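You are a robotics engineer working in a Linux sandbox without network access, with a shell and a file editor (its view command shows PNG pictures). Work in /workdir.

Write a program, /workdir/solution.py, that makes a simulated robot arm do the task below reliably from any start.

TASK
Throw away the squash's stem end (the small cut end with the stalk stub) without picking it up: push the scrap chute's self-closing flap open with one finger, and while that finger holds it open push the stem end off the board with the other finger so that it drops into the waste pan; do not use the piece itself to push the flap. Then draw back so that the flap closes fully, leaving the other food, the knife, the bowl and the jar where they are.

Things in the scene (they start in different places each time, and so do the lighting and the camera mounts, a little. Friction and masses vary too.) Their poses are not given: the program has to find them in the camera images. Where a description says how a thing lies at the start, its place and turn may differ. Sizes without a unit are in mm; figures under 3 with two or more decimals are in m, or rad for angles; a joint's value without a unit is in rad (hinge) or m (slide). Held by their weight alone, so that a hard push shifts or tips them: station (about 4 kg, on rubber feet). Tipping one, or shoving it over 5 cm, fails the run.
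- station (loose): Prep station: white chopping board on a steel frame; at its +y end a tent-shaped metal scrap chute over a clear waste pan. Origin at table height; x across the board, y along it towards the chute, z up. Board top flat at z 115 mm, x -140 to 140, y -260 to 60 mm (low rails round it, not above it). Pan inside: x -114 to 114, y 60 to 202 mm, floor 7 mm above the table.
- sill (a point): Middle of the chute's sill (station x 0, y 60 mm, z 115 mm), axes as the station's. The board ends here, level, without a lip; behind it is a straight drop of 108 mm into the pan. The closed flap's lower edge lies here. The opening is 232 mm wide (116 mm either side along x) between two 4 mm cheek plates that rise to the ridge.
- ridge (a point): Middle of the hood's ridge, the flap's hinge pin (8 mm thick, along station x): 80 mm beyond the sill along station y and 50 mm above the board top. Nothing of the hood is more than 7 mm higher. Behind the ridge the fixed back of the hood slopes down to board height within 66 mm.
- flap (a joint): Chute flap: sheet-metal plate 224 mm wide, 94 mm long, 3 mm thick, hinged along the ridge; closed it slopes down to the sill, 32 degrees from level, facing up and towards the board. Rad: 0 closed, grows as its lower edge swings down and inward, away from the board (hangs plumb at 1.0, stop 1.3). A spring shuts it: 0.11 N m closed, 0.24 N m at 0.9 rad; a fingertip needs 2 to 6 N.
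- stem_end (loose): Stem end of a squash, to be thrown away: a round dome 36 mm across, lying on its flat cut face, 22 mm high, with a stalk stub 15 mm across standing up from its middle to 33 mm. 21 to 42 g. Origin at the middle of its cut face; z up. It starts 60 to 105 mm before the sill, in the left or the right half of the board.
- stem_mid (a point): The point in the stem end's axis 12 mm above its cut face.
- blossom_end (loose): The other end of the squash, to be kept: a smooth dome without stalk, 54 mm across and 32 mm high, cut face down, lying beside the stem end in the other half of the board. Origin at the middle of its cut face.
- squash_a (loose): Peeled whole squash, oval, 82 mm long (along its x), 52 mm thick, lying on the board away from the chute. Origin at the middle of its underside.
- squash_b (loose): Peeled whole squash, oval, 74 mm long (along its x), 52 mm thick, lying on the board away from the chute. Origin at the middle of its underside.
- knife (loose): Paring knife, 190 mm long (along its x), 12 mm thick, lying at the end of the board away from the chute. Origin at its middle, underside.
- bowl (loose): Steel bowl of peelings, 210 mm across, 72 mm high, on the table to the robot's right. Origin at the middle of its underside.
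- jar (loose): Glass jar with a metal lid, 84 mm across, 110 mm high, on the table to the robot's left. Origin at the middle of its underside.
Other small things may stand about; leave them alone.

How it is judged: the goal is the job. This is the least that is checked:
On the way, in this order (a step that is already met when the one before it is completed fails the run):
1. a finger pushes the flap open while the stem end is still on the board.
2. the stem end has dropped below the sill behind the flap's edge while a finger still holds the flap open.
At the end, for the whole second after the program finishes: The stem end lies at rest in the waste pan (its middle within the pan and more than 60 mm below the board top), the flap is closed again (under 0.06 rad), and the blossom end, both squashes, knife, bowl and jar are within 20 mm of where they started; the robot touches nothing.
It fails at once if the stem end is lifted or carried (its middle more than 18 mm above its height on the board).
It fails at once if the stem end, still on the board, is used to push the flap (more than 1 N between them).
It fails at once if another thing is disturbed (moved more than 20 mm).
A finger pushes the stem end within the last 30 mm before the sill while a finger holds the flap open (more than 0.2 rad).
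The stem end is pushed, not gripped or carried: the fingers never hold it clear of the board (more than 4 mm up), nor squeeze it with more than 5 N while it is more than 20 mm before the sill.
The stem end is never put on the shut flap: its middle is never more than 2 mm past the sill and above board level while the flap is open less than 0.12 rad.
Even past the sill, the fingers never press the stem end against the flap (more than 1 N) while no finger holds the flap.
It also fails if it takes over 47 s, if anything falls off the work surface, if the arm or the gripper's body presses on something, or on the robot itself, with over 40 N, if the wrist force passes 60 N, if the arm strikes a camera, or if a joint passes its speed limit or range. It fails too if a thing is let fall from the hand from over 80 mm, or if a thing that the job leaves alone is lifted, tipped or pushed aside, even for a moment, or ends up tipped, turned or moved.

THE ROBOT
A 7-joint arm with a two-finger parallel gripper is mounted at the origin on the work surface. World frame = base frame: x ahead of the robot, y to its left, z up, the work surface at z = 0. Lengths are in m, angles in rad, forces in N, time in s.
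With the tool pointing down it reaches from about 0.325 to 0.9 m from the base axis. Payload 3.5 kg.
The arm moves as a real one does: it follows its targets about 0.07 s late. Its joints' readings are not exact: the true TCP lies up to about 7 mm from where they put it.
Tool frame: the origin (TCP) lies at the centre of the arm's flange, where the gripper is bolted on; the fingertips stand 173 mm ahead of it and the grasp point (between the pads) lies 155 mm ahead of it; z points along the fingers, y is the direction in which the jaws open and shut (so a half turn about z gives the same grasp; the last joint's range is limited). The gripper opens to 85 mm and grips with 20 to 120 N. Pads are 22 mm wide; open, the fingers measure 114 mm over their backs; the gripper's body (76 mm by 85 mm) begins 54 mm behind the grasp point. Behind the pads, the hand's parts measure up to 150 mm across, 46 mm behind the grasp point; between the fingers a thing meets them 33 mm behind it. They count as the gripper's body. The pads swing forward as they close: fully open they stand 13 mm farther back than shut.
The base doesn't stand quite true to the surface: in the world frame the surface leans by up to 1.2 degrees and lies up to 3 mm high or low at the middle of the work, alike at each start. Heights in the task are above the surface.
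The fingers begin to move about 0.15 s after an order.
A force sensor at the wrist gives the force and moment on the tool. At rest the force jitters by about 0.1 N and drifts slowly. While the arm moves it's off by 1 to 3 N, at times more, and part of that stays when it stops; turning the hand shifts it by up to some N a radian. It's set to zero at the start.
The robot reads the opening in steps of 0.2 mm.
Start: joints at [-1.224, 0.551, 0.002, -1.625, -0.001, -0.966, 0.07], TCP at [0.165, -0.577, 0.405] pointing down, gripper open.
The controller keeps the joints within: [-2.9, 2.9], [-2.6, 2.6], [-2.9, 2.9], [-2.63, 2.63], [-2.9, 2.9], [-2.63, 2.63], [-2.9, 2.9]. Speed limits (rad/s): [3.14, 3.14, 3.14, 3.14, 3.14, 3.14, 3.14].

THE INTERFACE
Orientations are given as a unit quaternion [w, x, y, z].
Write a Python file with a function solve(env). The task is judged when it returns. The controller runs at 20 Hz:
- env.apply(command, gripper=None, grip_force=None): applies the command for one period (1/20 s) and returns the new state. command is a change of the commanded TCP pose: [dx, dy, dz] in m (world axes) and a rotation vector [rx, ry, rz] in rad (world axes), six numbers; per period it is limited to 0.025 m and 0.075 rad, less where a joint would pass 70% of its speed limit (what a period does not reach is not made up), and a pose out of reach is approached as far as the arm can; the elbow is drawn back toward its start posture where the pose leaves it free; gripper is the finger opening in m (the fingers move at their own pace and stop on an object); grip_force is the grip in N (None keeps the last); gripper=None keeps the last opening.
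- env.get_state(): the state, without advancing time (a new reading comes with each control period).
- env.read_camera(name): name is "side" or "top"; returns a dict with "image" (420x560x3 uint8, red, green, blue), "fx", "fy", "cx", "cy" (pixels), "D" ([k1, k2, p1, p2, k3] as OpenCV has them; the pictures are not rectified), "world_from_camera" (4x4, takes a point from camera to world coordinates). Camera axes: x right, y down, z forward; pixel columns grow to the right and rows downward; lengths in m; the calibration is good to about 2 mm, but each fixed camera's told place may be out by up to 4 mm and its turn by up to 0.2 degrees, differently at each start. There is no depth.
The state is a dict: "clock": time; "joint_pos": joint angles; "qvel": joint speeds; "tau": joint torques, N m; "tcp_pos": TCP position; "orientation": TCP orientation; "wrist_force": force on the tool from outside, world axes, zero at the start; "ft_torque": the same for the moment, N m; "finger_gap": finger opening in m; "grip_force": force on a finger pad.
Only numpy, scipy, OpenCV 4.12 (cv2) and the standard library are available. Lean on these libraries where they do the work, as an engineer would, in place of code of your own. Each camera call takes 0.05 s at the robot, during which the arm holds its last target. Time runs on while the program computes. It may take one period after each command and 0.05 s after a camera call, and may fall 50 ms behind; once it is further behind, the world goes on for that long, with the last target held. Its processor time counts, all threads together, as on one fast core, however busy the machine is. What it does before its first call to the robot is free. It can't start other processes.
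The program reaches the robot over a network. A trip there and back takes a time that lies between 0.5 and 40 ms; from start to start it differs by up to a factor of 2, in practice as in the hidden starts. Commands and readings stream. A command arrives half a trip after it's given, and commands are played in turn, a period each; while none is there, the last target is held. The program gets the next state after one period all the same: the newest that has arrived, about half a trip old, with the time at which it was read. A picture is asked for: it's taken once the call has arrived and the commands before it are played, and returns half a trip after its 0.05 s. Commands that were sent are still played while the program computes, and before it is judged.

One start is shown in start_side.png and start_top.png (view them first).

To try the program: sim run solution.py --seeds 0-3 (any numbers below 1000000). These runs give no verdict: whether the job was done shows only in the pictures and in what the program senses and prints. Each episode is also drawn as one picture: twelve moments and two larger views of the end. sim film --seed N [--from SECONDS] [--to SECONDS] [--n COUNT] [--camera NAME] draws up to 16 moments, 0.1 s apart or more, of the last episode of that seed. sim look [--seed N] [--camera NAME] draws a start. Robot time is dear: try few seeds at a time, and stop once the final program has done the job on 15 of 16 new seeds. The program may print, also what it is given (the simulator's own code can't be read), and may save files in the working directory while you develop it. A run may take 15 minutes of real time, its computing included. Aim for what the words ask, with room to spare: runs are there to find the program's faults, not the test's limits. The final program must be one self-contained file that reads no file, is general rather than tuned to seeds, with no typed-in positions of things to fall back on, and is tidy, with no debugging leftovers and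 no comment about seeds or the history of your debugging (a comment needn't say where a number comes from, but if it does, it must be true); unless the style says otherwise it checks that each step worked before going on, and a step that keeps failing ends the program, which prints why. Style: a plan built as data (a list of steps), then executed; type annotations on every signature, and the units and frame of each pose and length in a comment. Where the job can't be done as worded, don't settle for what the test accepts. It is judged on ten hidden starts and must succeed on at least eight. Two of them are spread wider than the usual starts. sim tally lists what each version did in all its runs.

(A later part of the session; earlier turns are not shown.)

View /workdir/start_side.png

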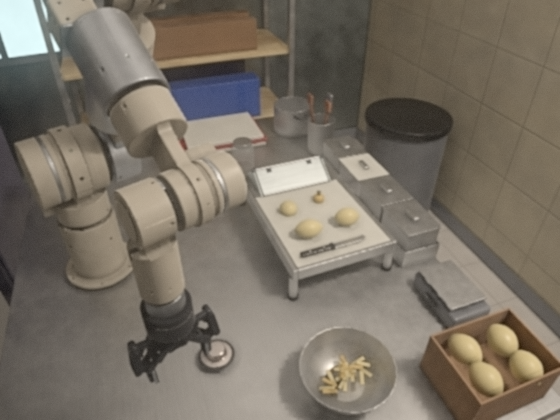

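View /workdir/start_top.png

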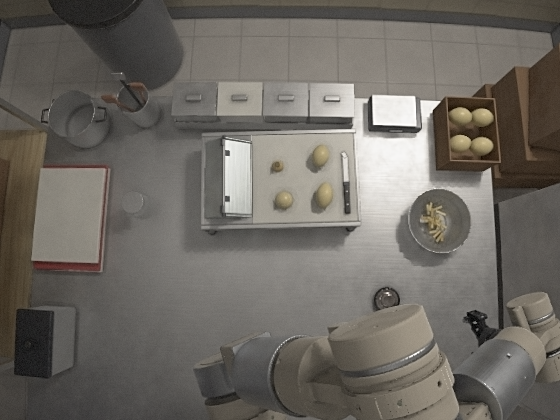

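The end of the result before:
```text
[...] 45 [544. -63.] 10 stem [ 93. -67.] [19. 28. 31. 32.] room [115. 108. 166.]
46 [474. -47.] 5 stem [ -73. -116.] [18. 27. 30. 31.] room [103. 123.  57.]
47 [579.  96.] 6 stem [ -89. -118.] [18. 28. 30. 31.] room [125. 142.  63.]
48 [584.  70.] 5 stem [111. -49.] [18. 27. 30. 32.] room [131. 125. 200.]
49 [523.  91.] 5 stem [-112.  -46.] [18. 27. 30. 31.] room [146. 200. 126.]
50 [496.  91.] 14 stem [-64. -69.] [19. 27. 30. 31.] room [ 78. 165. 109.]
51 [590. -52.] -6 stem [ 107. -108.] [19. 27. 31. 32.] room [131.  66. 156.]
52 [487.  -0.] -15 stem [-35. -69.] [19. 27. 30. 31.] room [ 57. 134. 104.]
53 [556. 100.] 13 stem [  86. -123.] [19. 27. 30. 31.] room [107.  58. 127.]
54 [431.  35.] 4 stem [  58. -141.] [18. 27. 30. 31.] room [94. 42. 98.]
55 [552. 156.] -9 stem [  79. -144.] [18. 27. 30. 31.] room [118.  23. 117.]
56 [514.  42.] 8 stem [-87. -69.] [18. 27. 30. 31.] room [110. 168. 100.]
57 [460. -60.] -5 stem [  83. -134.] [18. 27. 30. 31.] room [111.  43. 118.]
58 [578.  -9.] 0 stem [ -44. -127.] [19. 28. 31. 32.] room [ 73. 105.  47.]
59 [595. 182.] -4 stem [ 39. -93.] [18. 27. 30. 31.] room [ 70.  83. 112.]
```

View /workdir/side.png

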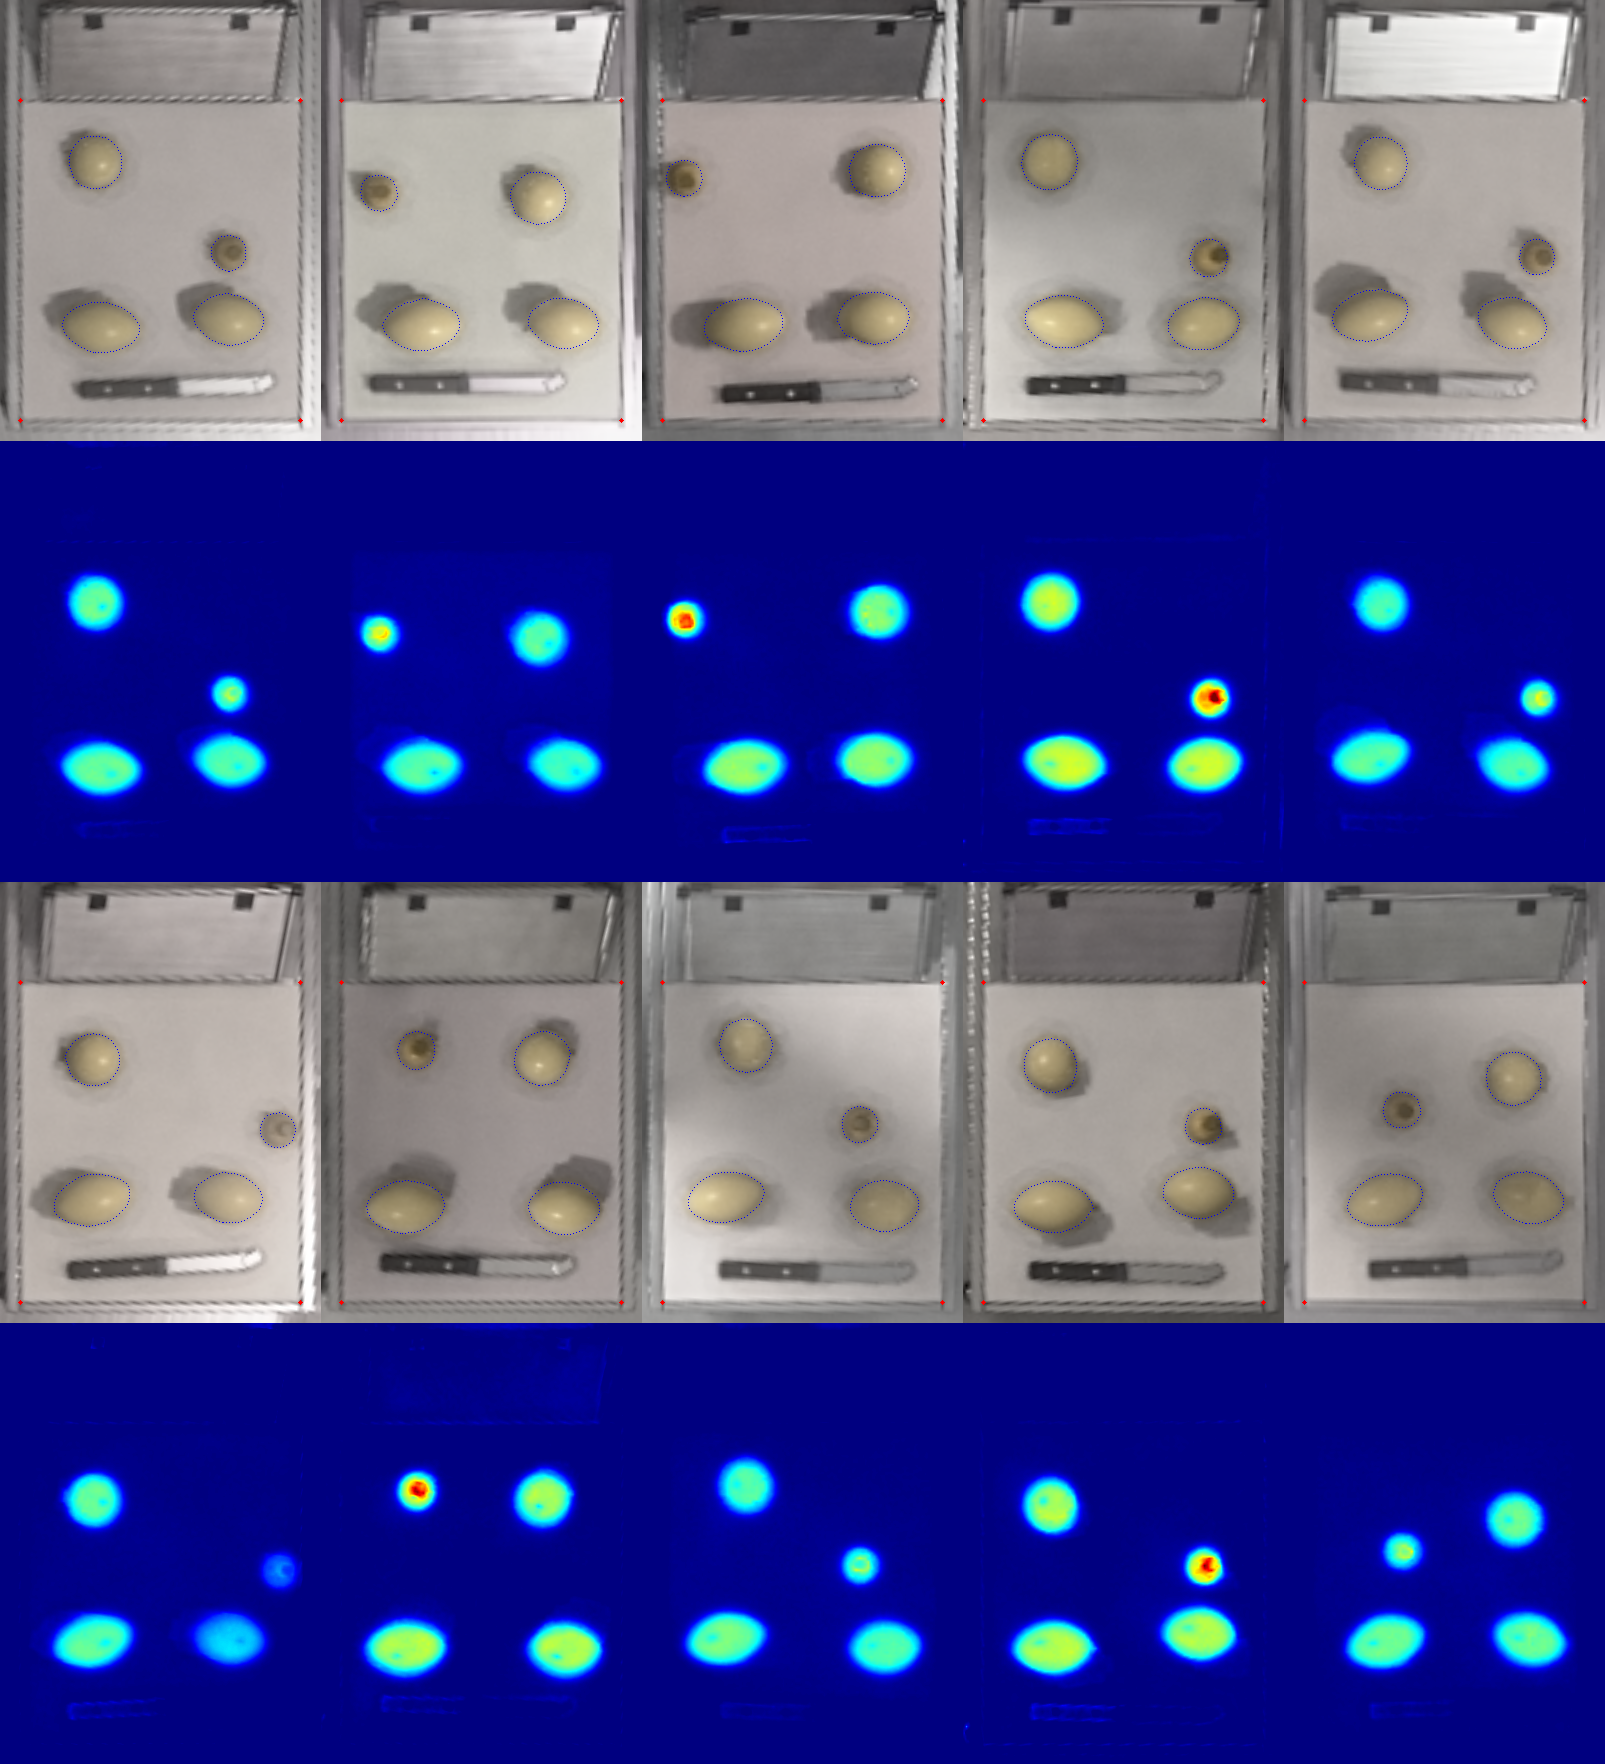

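```bash
cd /workdir; cat > ed2.py <<'E'
s=open('solution.py').read()
def between(a,b,new):
    global s
    i=s.index(a);j=s.index(b,i);s=s[:i]+new+s[j:]
def rep(a,b):
    global s
    assert a in s,a
    s=s.replace(a,b)
rep('0.001, 0.07  #','0.001, 0.05  #')
rep('STEM_RADIUS, STEM_DOME_HEIGHT = 0.018, 0.022','STEM_RADIUS = 0.018')
rep('SQUASH_RADIUS = 0.026\n','');rep('TIME_LIMIT = 47.0  # s\n','')
rep('PUSH_Z = 0.004','PUSH_Z = 0.0045')
rep('PAD_THICKNESS * np.sin(self.tilt)]','PAD_THICKNESS * max(np.sin(self.tilt), 0)]')
rep('''        self.target = self.measured()  # tool pose, world
''','''        self.home = self.target = self.measured()  # tool poses; m, world
''')
rep('''@dataclass(frozen=True)
class Move:''','''@dataclass(frozen=True)
class GoHome:
    """Travel through free air back to the start pose, which leaves the station in full view."""
    name: str
    seconds: float

    def run(self, arm: Arm, scene: Scene) -> None:
        arm.fly(*arm.home, MAX_GAP, self.seconds)
        arm.settle()


@dataclass(frozen=True)
class Move:''')
rep('Union[Approach, Move','Union[Approach, GoHome, Move')
between('def check_result','# ---------------------------------------------------------------- the plan','''def check_board_cleared(arm: Arm, scene: Scene) -> None:
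    """The stem end is on neither board nor flap, and the other food is where it was."""
    food = find_food(take_shot(arm.env, "top"), scene.sill)
    if any(map(is_stem_end, food)):
        raise StepFailed("the stem end is still in sight")
    for kept in scene.kept:
        if not any(np.linalg.norm(piece.centre - kept.centre) < 0.005 for piece in food):
            raise StepFailed("a piece that was to be kept has moved")


def check_flap_shut(arm: Arm, scene: Scene) -> None:
    """The seam between sill and flap looks as it did at the start."""
    seam = (-0.100, 0.100, -0.010, 0.040)  # m, sill frame
    before, after = (plan_view(log_grey(shot), scene.sill, seam, 0.001).mean(axis=1)
                     for shot in (scene.shot, take_shot(arm.env, "top")))
    if np.ptp(after - before) > 0.10:
        raise StepFailed("the flap's edge is not back at the sill")


''')
rep('''    by_cheek = Hand(-(CHEEK_OUTER_X + PAD_HALF_WIDTH + 0.018), 0.042, 0.016)
''','''    side = min((-1, 1), key=lambda sign: abs(np.hypot(*scene.sill[:2] @ (sign * CHEEK_OUTER_X, 0, 0, 1)) - EASY_REACH))
    by_cheek = Hand(side * (CHEEK_OUTER_X + PAD_HALF_WIDTH + 0.018), 0.042, 0.016)
''')
rep('(1, 0, 0), (-1, 0, 0), CHEEK','(-side, 0, 0), (side, 0, 0), CHEEK')
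rep('PERIOD = 0.05  # s\n','# The arm.\nPERIOD = 0.05  # s\nEASY_REACH = 0.56  # m from the base axis, well inside both limits of reach\n')
rep('cell, span, mid_reach = 0.004, 0.5, 0.6  # m; the search is centred at world x = mid_reach','cell, span = 0.004, 0.5  # m; the search covers span either way')
rep('level_frame(mid_reach,','level_frame(EASY_REACH,')
between('def entry_height','def solve','''def fetch_steps(scene: Scene, waiting: Hand) -> list[Step]:
    """Straddle the stem end and push it straight to the x, y of waiting (m, sill frame)."""
    way = (waiting.x, waiting.y) - scene.stem.centre  # m, sill frame
    distance = float(np.linalg.norm(way))
    along, heading = np.append(way / distance, 0), float(np.arctan2(-way[0], way[1]))
    behind = Hand(*scene.stem.centre, PUSH_Z, STRADDLE_GAP, heading=heading, lead=STEM_RADIUS + STRADDLE_ROOM)
    arrived = replace(waiting, heading=heading, lead=STEM_RADIUS)

    entry, make_room = behind, []
    pad = scene.stem.centre - behind.lead * along[:2]  # m, sill frame
    if min(np.linalg.norm(piece.outline - pad, axis=1).min() for piece in scene.kept) < KNUCKLE_ROOM:
        # Raised and leaning forward, the rear knuckle clears the squash. The pad backs off
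        # before it is lowered, or it would jam on the dome.
        entry = replace(behind, z=0.014, tilt=np.radians(-9), lead=STEM_RADIUS + 0.003)
        nudged = shifted(entry, 0.030 * along)
        lowered = shifted(behind, 0.023 * along)
        make_room = [Move("nudge it away from the squash", (nudged,), 1.1),
                     Move("lower the rear finger", (replace(lowered, z=entry.z, tilt=entry.tilt), lowered), 1.2)]
    return [
        Move("go over the stem end", (above(entry),), 0.9 + abs(heading)),
        Move("come down to it", (replace(entry, z=entry.z + 0.040),), 0.5, settle=True),
        Move("straddle it", (entry,), 1.0),
        Check("the fingers stand free", check_hand_free),
        *make_room,
        Move("push it up to the chute", (arrived,), 0.7 + distance / 0.06),
        Move("face the chute", (replace(waiting, heading=heading), waiting), 0.3 + 2.0 * abs(heading)),
    ]


def chute_steps(waiting: Hand) -> list[Step]:
    """From waiting (m, sill frame): open the flap, push the piece off, let the flap close."""
    # Rear fingertip y (m), jaw gap (m), tilt (degrees). As the rear finger advances, the jaws
    # narrow and the wrist leans back, which keeps the front knuckle clear of the hinge while
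    # the front fingertip opens the flap ever wider.
    sweep = tuple(Hand(waiting.x, tip_y, PUSH_Z, gap, np.radians(tilt)) for tip_y, gap, tilt in (
        (-0.045, 0.084, 3), (-0.031, 0.080, 7), (-0.018, 0.075, 11), (-0.004, 0.064, 14),
        (0.010, 0.052, 17), (0.026, 0.038, 21), (0.042, 0.024, 25)))
    released = replace(sweep[-1], y=0.015, z=0.030)
    return [
        Move("push the flap open with the front finger", (replace(waiting, gap=MAX_GAP),), 1.2),
        Check("the finger holds the flap", check_flap_held),
        Move("push the stem end off with the rear finger", sweep, 4.0),
        Move("hold the flap while the piece drops", sweep[-1:], 0.4),
        Check("the finger still holds the flap", check_flap_held),
        Move("let the flap close", (replace(released, z=0.010), released), 1.5),
        Move("rise from the chute", (replace(released, z=0.110),), 0.7),
    ]


def build_plan(scene: Scene) -> list[Step]:
    """The whole job as a list of steps. Hand poses are in m and rad, sill frame."""
    x, y = scene.stem.centre
    lane = float(np.clip(x, -LANE_MAX_X, LANE_MAX_X))
    waiting = Hand(lane, max(WAIT_Y, y + 0.004), PUSH_Z, STRADDLE_GAP, lead=STEM_RADIUS + 0.003)
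    return [
        *touch_steps(scene, lane),
        *fetch_steps(scene, waiting),
        *chute_steps(waiting),
        GoHome("draw back", 2.2),
        Check("the stem end is gone and the rest in place", check_board_cleared),
        Check("the flap is shut", check_flap_shut),
    ]


''')
open('solution.py','w').write(s)
E
grep -q GoHome solution.py || { python3 ed2.py; sed -i 's/^\(STRADDLE_ROOM = .*\)$/\1\nKNUCKLE_ROOM = 0.032  # what an upright finger needs between its pad'"'"'s face and a squash/' solution.py; }
sed -i 's/(Approach,Move/(Approach,GoHome,Move/' devtail.py
cat solution.py devtail.py > dev.py; for s in 31 49 35 11; do sim run dev.py --seeds $s | grep -v '^1 run'; done
```

```text
seed 31: ran (10.67 s, 0.14 s of it while the program computed)
  peaks (forces smoothed over 0.04 s; joint_speed as a share of its limit): {'wrist_N': 50.71, 'joint_speed': 0.47}
  printed:
    Stopped at 'go beside the cheek plate': the hand met something with 31 N.
    id +085-157 corr [0.  0.  2.2] F [] moved [0.6 0.3 0.3] qmax [1.2 0.8 0.3 2.  0.2 1.1 0.5]
seed 31 drawn, picture: /workdir/pics/film_21_31.png
seed 49: ran (38.23 s, 0.18 s of it while the program computed)
  peaks (forces smoothed over 0.04 s; joint_speed as a share of its limit): {'wrist_N': 15.55, 'joint_speed': 0.52}
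  printed:
    Done: the stem end went down the chute and the flap is shut.
    id -111-046 corr [-1.  -2.8 -0.3] F [0.2, 3.6, 7.3, 0.1] moved [0.1 0.1 0. ] qmax [1.2 0.8 0.4 2.2 0.6 1.  1.3]
seed 49 drawn, picture: /workdir/pics/film_22_49.png
seed 35: ran (38.37 s, 0.16 s of it while the program computed)
  peaks (forces smoothed over 0.04 s; joint_speed as a share of its limit): {'wrist_N': 19.03, 'joint_speed': 0.23}
  printed:
    Done: the stem end went down the chute and the flap is shut.
    id +053-146 corr [-2.5 -4.  -0.9] F [0.1, 3.7, 8.1, 0.3] moved [0.1 0.2 0. ] qmax [1.2 0.7 0.3 2.1 0.4 1.1 0.7]
seed 35 drawn, picture: /workdir/pics/film_23_35.png
seed 11: ran (38.06 s, 0.15 s of it while the program computed)
  peaks (forces smoothed over 0.04 s; joint_speed as a share of its limit): {'wrist_N': 12.81, 'joint_speed': 0.43}
  printed:
    Done: the stem end went down the chute and the flap is shut.
    id +111-052 corr [ 6.3 -5.6 -0.1] F [0.3, 3.7, 8.7, 0.3] moved [0.1 0.2 0.1] qmax [1.2 0.8 0.3 2.1 0.3 1.  0.9]
seed 11 drawn, picture: /workdir/pics/film_24_11.png
```

```bash
cd /workdir; python3 - <<'E'
import pickle,numpy as np
np.set_printoptions(suppress=True,linewidth=200,formatter={'float':lambda x:'%6.1f'%x})
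D=pickle.load(open('data/r+085-157.pkl','rb'));print(D['sill']*1e3)
for l in D['log'][-75:-20]:print('%-22s %5.2f'%(l[0][:22],l[1]),np.array(l[2][:4])*1e3,l[3],l[4]*1e3)
for k in('-111-046','+053-146','+111-052'):
    L=pickle.load(open(f'data/r{k}.pkl','rb'))['log'];m={}
    for l in L:m[l[0]]=max(m.get(l[0],0),np.linalg.norm(l[3]))
    print(k,{a[:24]:round(float(b),1) for a,b in m.items()})
E
python3 pv.py -111-046 +053-146 +111-052; sim film --seed 31 --from 6.5 --to 9.5 --n 9 --camera side
```

View /workdir/pics/film_21_31.png

View /workdir/side.png

```text
[[ 999.0  -45.1    0.0  610.6]
 [  45.1  999.0    0.0  184.9]
 [   0.0    0.0 1000.0  115.0]
 [   0.0    0.0    0.0 1000.0]]
touch the board         5.47 [  80.0  -28.0    2.6    0.0] [  -0.0   -0.1    0.4] [  -0.2   -0.2    0.8]
touch the board         5.53 [  80.0  -28.0    2.0    0.0] [   0.1    0.1    0.1] [  -0.2   -0.2    0.8]
touch the board         5.58 [  80.0  -28.0    1.4    0.0] [  -0.3    0.5    2.5] [  -0.2   -0.2    0.8]
touch the board         5.62 [  80.0  -28.0    1.4    0.0] [  -1.6    0.6    5.7] [  -0.2   -0.2    0.8]
touch the board         5.67 [  80.0  -28.0    1.4    0.0] [  -2.6    0.4    8.5] [  -0.2   -0.2    0.8]
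touch the board         5.72 [  80.0  -28.0    1.9    0.0] [  -2.3    0.3    6.5] [  -0.2   -0.2    0.2]
touch the board         5.78 [  80.0  -28.0    3.4    0.0] [  -2.0    0.1    5.0] [  -0.2   -0.2   -1.2]
touch the board         5.83 [  80.0  -28.0    5.4    0.0] [  -0.9   -0.3    1.7] [  -0.2   -0.2   -3.1]
touch the board         5.88 [  80.0  -28.0    7.7    0.0] [  -0.1    0.1   -0.5] [  -0.2   -0.2   -5.0]
touch the board         5.92 [  80.0  -28.0   10.0    0.0] [  -0.8    0.3   -0.9] [  -0.4   -0.2   -5.6]
touch the board         5.97 [  80.0  -28.0   12.0    0.0] [  -0.7    0.0   -0.2] [  -0.3   -0.2   -4.7]
touch the board         6.03 [  80.0  -28.0   13.5    0.0] [  -0.2   -0.3    0.1] [  -0.0   -0.2   -3.1]
touch the board         6.08 [  80.0  -28.0   14.0    0.0] [   0.1    0.1   -0.1] [   0.1   -0.2   -1.1]
go beside the cheek pl  6.12 [  80.0  -28.0   12.2    0.0] [   0.1    0.2    0.3] [   0.2   -0.2    0.1]
go beside the cheek pl  6.17 [  80.0  -28.0   13.5    0.0] [   0.1    0.0    0.1] [   0.1   -0.2   -0.6]
go beside the cheek pl  6.22 [  80.0  -28.0   15.5    0.0] [   0.2    0.0   -0.3] [  -0.2   -0.2   -2.7]
go beside the cheek pl  6.28 [  80.0  -28.0   18.3    0.0] [  -0.0   -0.1   -1.0] [  -0.5   -0.2   -4.9]
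go beside the cheek pl  6.33 [  80.0  -28.0   21.7    0.0] [  -0.0   -0.1   -0.5] [  -0.6   -0.3   -6.4]
go beside the cheek pl  6.38 [  80.0  -28.0   25.8    0.0] [   0.4    0.2   -0.5] [  -0.5   -0.3   -7.2]
go beside the cheek pl  6.42 [  80.0  -28.0   30.5    0.0] [   0.1    0.4   -0.6] [  -0.4   -0.3   -7.7]
go beside the cheek pl  6.47 [  80.0  -28.0   35.7    0.0] [  -0.1    0.7   -0.4] [  -0.3   -0.3   -8.1]
go beside the cheek pl  6.53 [  80.0  -28.0   41.4    0.0] [  -0.3    0.3   -0.7] [  -0.2   -0.3   -8.5]
go beside the cheek pl  6.58 [  80.0  -28.0   47.5    0.0] [  -0.9    0.4   -0.5] [  -0.2   -0.3   -9.0]
go beside the cheek pl  6.62 [  80.0  -28.0   54.1    0.0] [  -1.0   -0.2    0.2] [  -0.2   -0.3   -9.5]
go beside the cheek pl  6.67 [  80.0  -28.0   60.9    0.0] [  -0.2    0.3   -0.9] [  -0.2   -0.5   -9.9]
go beside the cheek pl  6.72 [  80.0  -28.0   68.1    0.0] [  -0.2    0.2   -0.4] [  -0.3   -0.6  -10.3]
go beside the cheek pl  6.78 [  78.1  -27.4   75.0    0.0] [  -0.2    0.1   -0.2] [   1.6   -1.3  -10.2]
go beside the cheek pl  6.83 [  50.6  -19.0   75.0    0.0] [   0.2   -0.9    1.0] [  28.8   -9.8   -3.2]
go beside the cheek pl  6.88 [  22.5  -10.4   75.0    0.0] [  10.7   -1.6    2.6] [  50.9  -18.0    0.2]
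go beside the cheek pl  6.92 [  -5.9   -1.7   75.0    0.0] [   0.8   -4.5   -1.9] [  56.1  -21.8   -1.0]
go beside the cheek pl  6.97 [ -34.5    7.0   75.0    0.0] [  -2.2    0.2   -1.2] [  56.6  -19.1   -0.8]
go beside the cheek pl  7.03 [ -63.1   15.7   75.0    0.0] [  -2.1    2.9   -1.0] [  59.0  -17.4    0.6]
go beside the cheek pl  7.08 [ -91.5   24.4   75.0    0.0] [   0.0    0.2   -1.0] [  63.6  -19.1    2.1]
go beside the cheek pl  7.12 [-119.6   33.0   75.0    0.0] [   0.5   -0.3   -0.5] [  68.1  -21.1    3.1]
go beside the cheek pl  7.17 [-147.1   41.4   75.0    0.0] [   0.3    0.5    0.2] [  71.8  -21.9    3.3]
go beside the cheek pl  7.22 [-149.0   42.0   68.6    0.0] [   0.4   -0.1    0.4] [  49.7  -14.9    9.6]
go beside the cheek pl  7.28 [-149.0   42.0   61.9    0.0] [  -9.7    2.0    1.8] [  30.9   -8.0   16.6]
go beside the cheek pl  7.33 [-149.0   42.0   55.5    0.0] [  -1.7    2.8    3.5] [  29.4   -5.9   19.9]
go beside the cheek pl  7.38 [-149.0   42.0   49.4    0.0] [   0.6   -0.5   -0.9] [  32.7   -8.5   17.3]
go beside the cheek pl  7.42 [-149.0   42.0   43.7    0.0] [   0.2   -0.5   -0.0] [  34.0   -9.1   14.8]
go beside the cheek pl  7.47 [-149.0   42.0   38.3    0.0] [   0.1    2.0    0.2] [  34.4   -8.6   11.9]
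go beside the cheek pl  7.53 [-149.0   42.0   33.5    0.0] [   0.1    0.4   -0.8] [  34.4   -9.6    8.8]
go beside the cheek pl  7.58 [-149.0   42.0   29.1    0.0] [   0.5   -0.4   -0.8] [  34.3  -10.8    6.9]
go beside the cheek pl  7.62 [-149.0   42.0   25.3    0.0] [   0.2    0.2   -0.1] [  34.3  -11.1    5.8]
go beside the cheek pl  7.67 [-149.0   42.0   22.1    0.0] [  -0.5    0.9    3.5] [  34.4  -11.0    4.9]
go beside the cheek pl  7.78 [-149.0   42.0   19.7    0.0] [  -9.8    1.9   45.2] [  34.6  -10.5    4.3]
go beside the cheek pl  7.83 [-149.0   42.0   20.2    0.0] [ -11.3    2.7   54.2] [  34.7  -10.4    3.3]
go beside the cheek pl  7.88 [-149.0   42.0   21.0    0.0] [  -9.6    2.0   45.9] [  34.5  -10.5    2.7]
go beside the cheek pl  7.92 [-149.0   42.0   22.2    0.0] [  -9.1    1.3   40.4] [  34.5  -10.5    1.7]
go beside the cheek pl  7.97 [-149.0   42.0   23.6    0.0] [  -6.9    0.9   31.0] [  34.4  -10.7    0.7]
go beside the cheek pl  8.03 [-149.0   42.0   25.3    0.0] [  -4.3    0.3   21.1] [  34.3  -10.8   -0.5]
go beside the cheek pl  8.07 [-149.0   42.0   27.1    0.0] [  -1.9   -0.7   10.2] [  34.3  -11.0   -1.8]
go beside the cheek pl  8.12 [-149.0   42.0   29.2    0.0] [   0.6   -2.3    1.9] [  34.3  -11.5   -3.1]
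go beside the cheek pl  8.18 [-149.0   42.0   31.5    0.0] [   1.5   -3.3    0.7] [  34.3  -12.0   -4.0]
go beside the cheek pl  8.22 [-149.0   42.0   33.9    0.0] [  -0.2   -0.2    0.1] [  33.9  -11.6   -4.6]
-111-046 {'go to the station': 2.2, 'come down over the board': 1.3, 'touch the board': 17.7, 'go beside the cheek plat': 13.2, 'touch the cheek plate': 7.4, 'go over the flap': 11.9, 'touch the flap': 4.3, 'rise': 1.5, 'go over the stem end': 1.2, 'come down to it': 1.1, 'straddle it': 0.7, 'the fingers stand free': 0.3, 'push it up to the chute': 0.6, 'face the chute': 1.2, 'push the flap open with ': 3.8, 'the finger holds the fla': 3.7, 'push the stem end off wi': 8.9, 'hold the flap while the ': 7.4, 'the finger still holds t': 7.3, 'let the flap close': 7.8, 'rise from the chute': 1.8, 'draw back': 2.2}
+053-146 {'go to the station': 2.5, 'come down over the board': 1.5, 'touch the board': 20.6, 'go beside the cheek plat': 5.0, 'touch the cheek plate': 6.2, 'go over the flap': 5.4, 'touch the flap': 3.5, 'rise': 1.1, 'go over the stem end': 1.6, 'come down to it': 1.0, 'straddle it': 0.6, 'the fingers stand free': 0.4, 'nudge it away from the s': 0.6, 'lower the rear finger': 1.1, 'push it up to the chute': 2.5, 'face the chute': 2.4, 'push the flap open with ': 3.8, 'the finger holds the fla': 3.7, 'push the stem end off wi': 9.0, 'hold the flap while the ': 8.2, 'the finger still holds t': 8.1, 'let the flap close': 8.1, 'rise from the chute': 2.0, 'draw back': 3.1}
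+111-052 {'go to the station': 2.0, 'come down over the board': 1.9, 'touch the board': 13.3, 'go beside the cheek plat': 10.3, 'touch the cheek plate': 7.1, 'go over the flap': 11.1, 'touch the flap': 3.8, 'rise': 1.4, 'go over the stem end': 1.5, 'come down to it': 1.6, 'straddle it': 0.7, 'the fingers stand free': 0.4, 'push it up to the chute': 0.7, 'face the chute': 2.4, 'push the flap open with ': 4.4, 'the finger holds the fla': 3.7, 'push the stem end off wi': 9.1, 'hold the flap while the ': 8.6, 'the finger still holds t': 8.7, 'let the flap close': 8.5, 'rise from the chute': 2.3, 'draw back': 3.6}
picture: /workdir/pics/part_1_31.png
```

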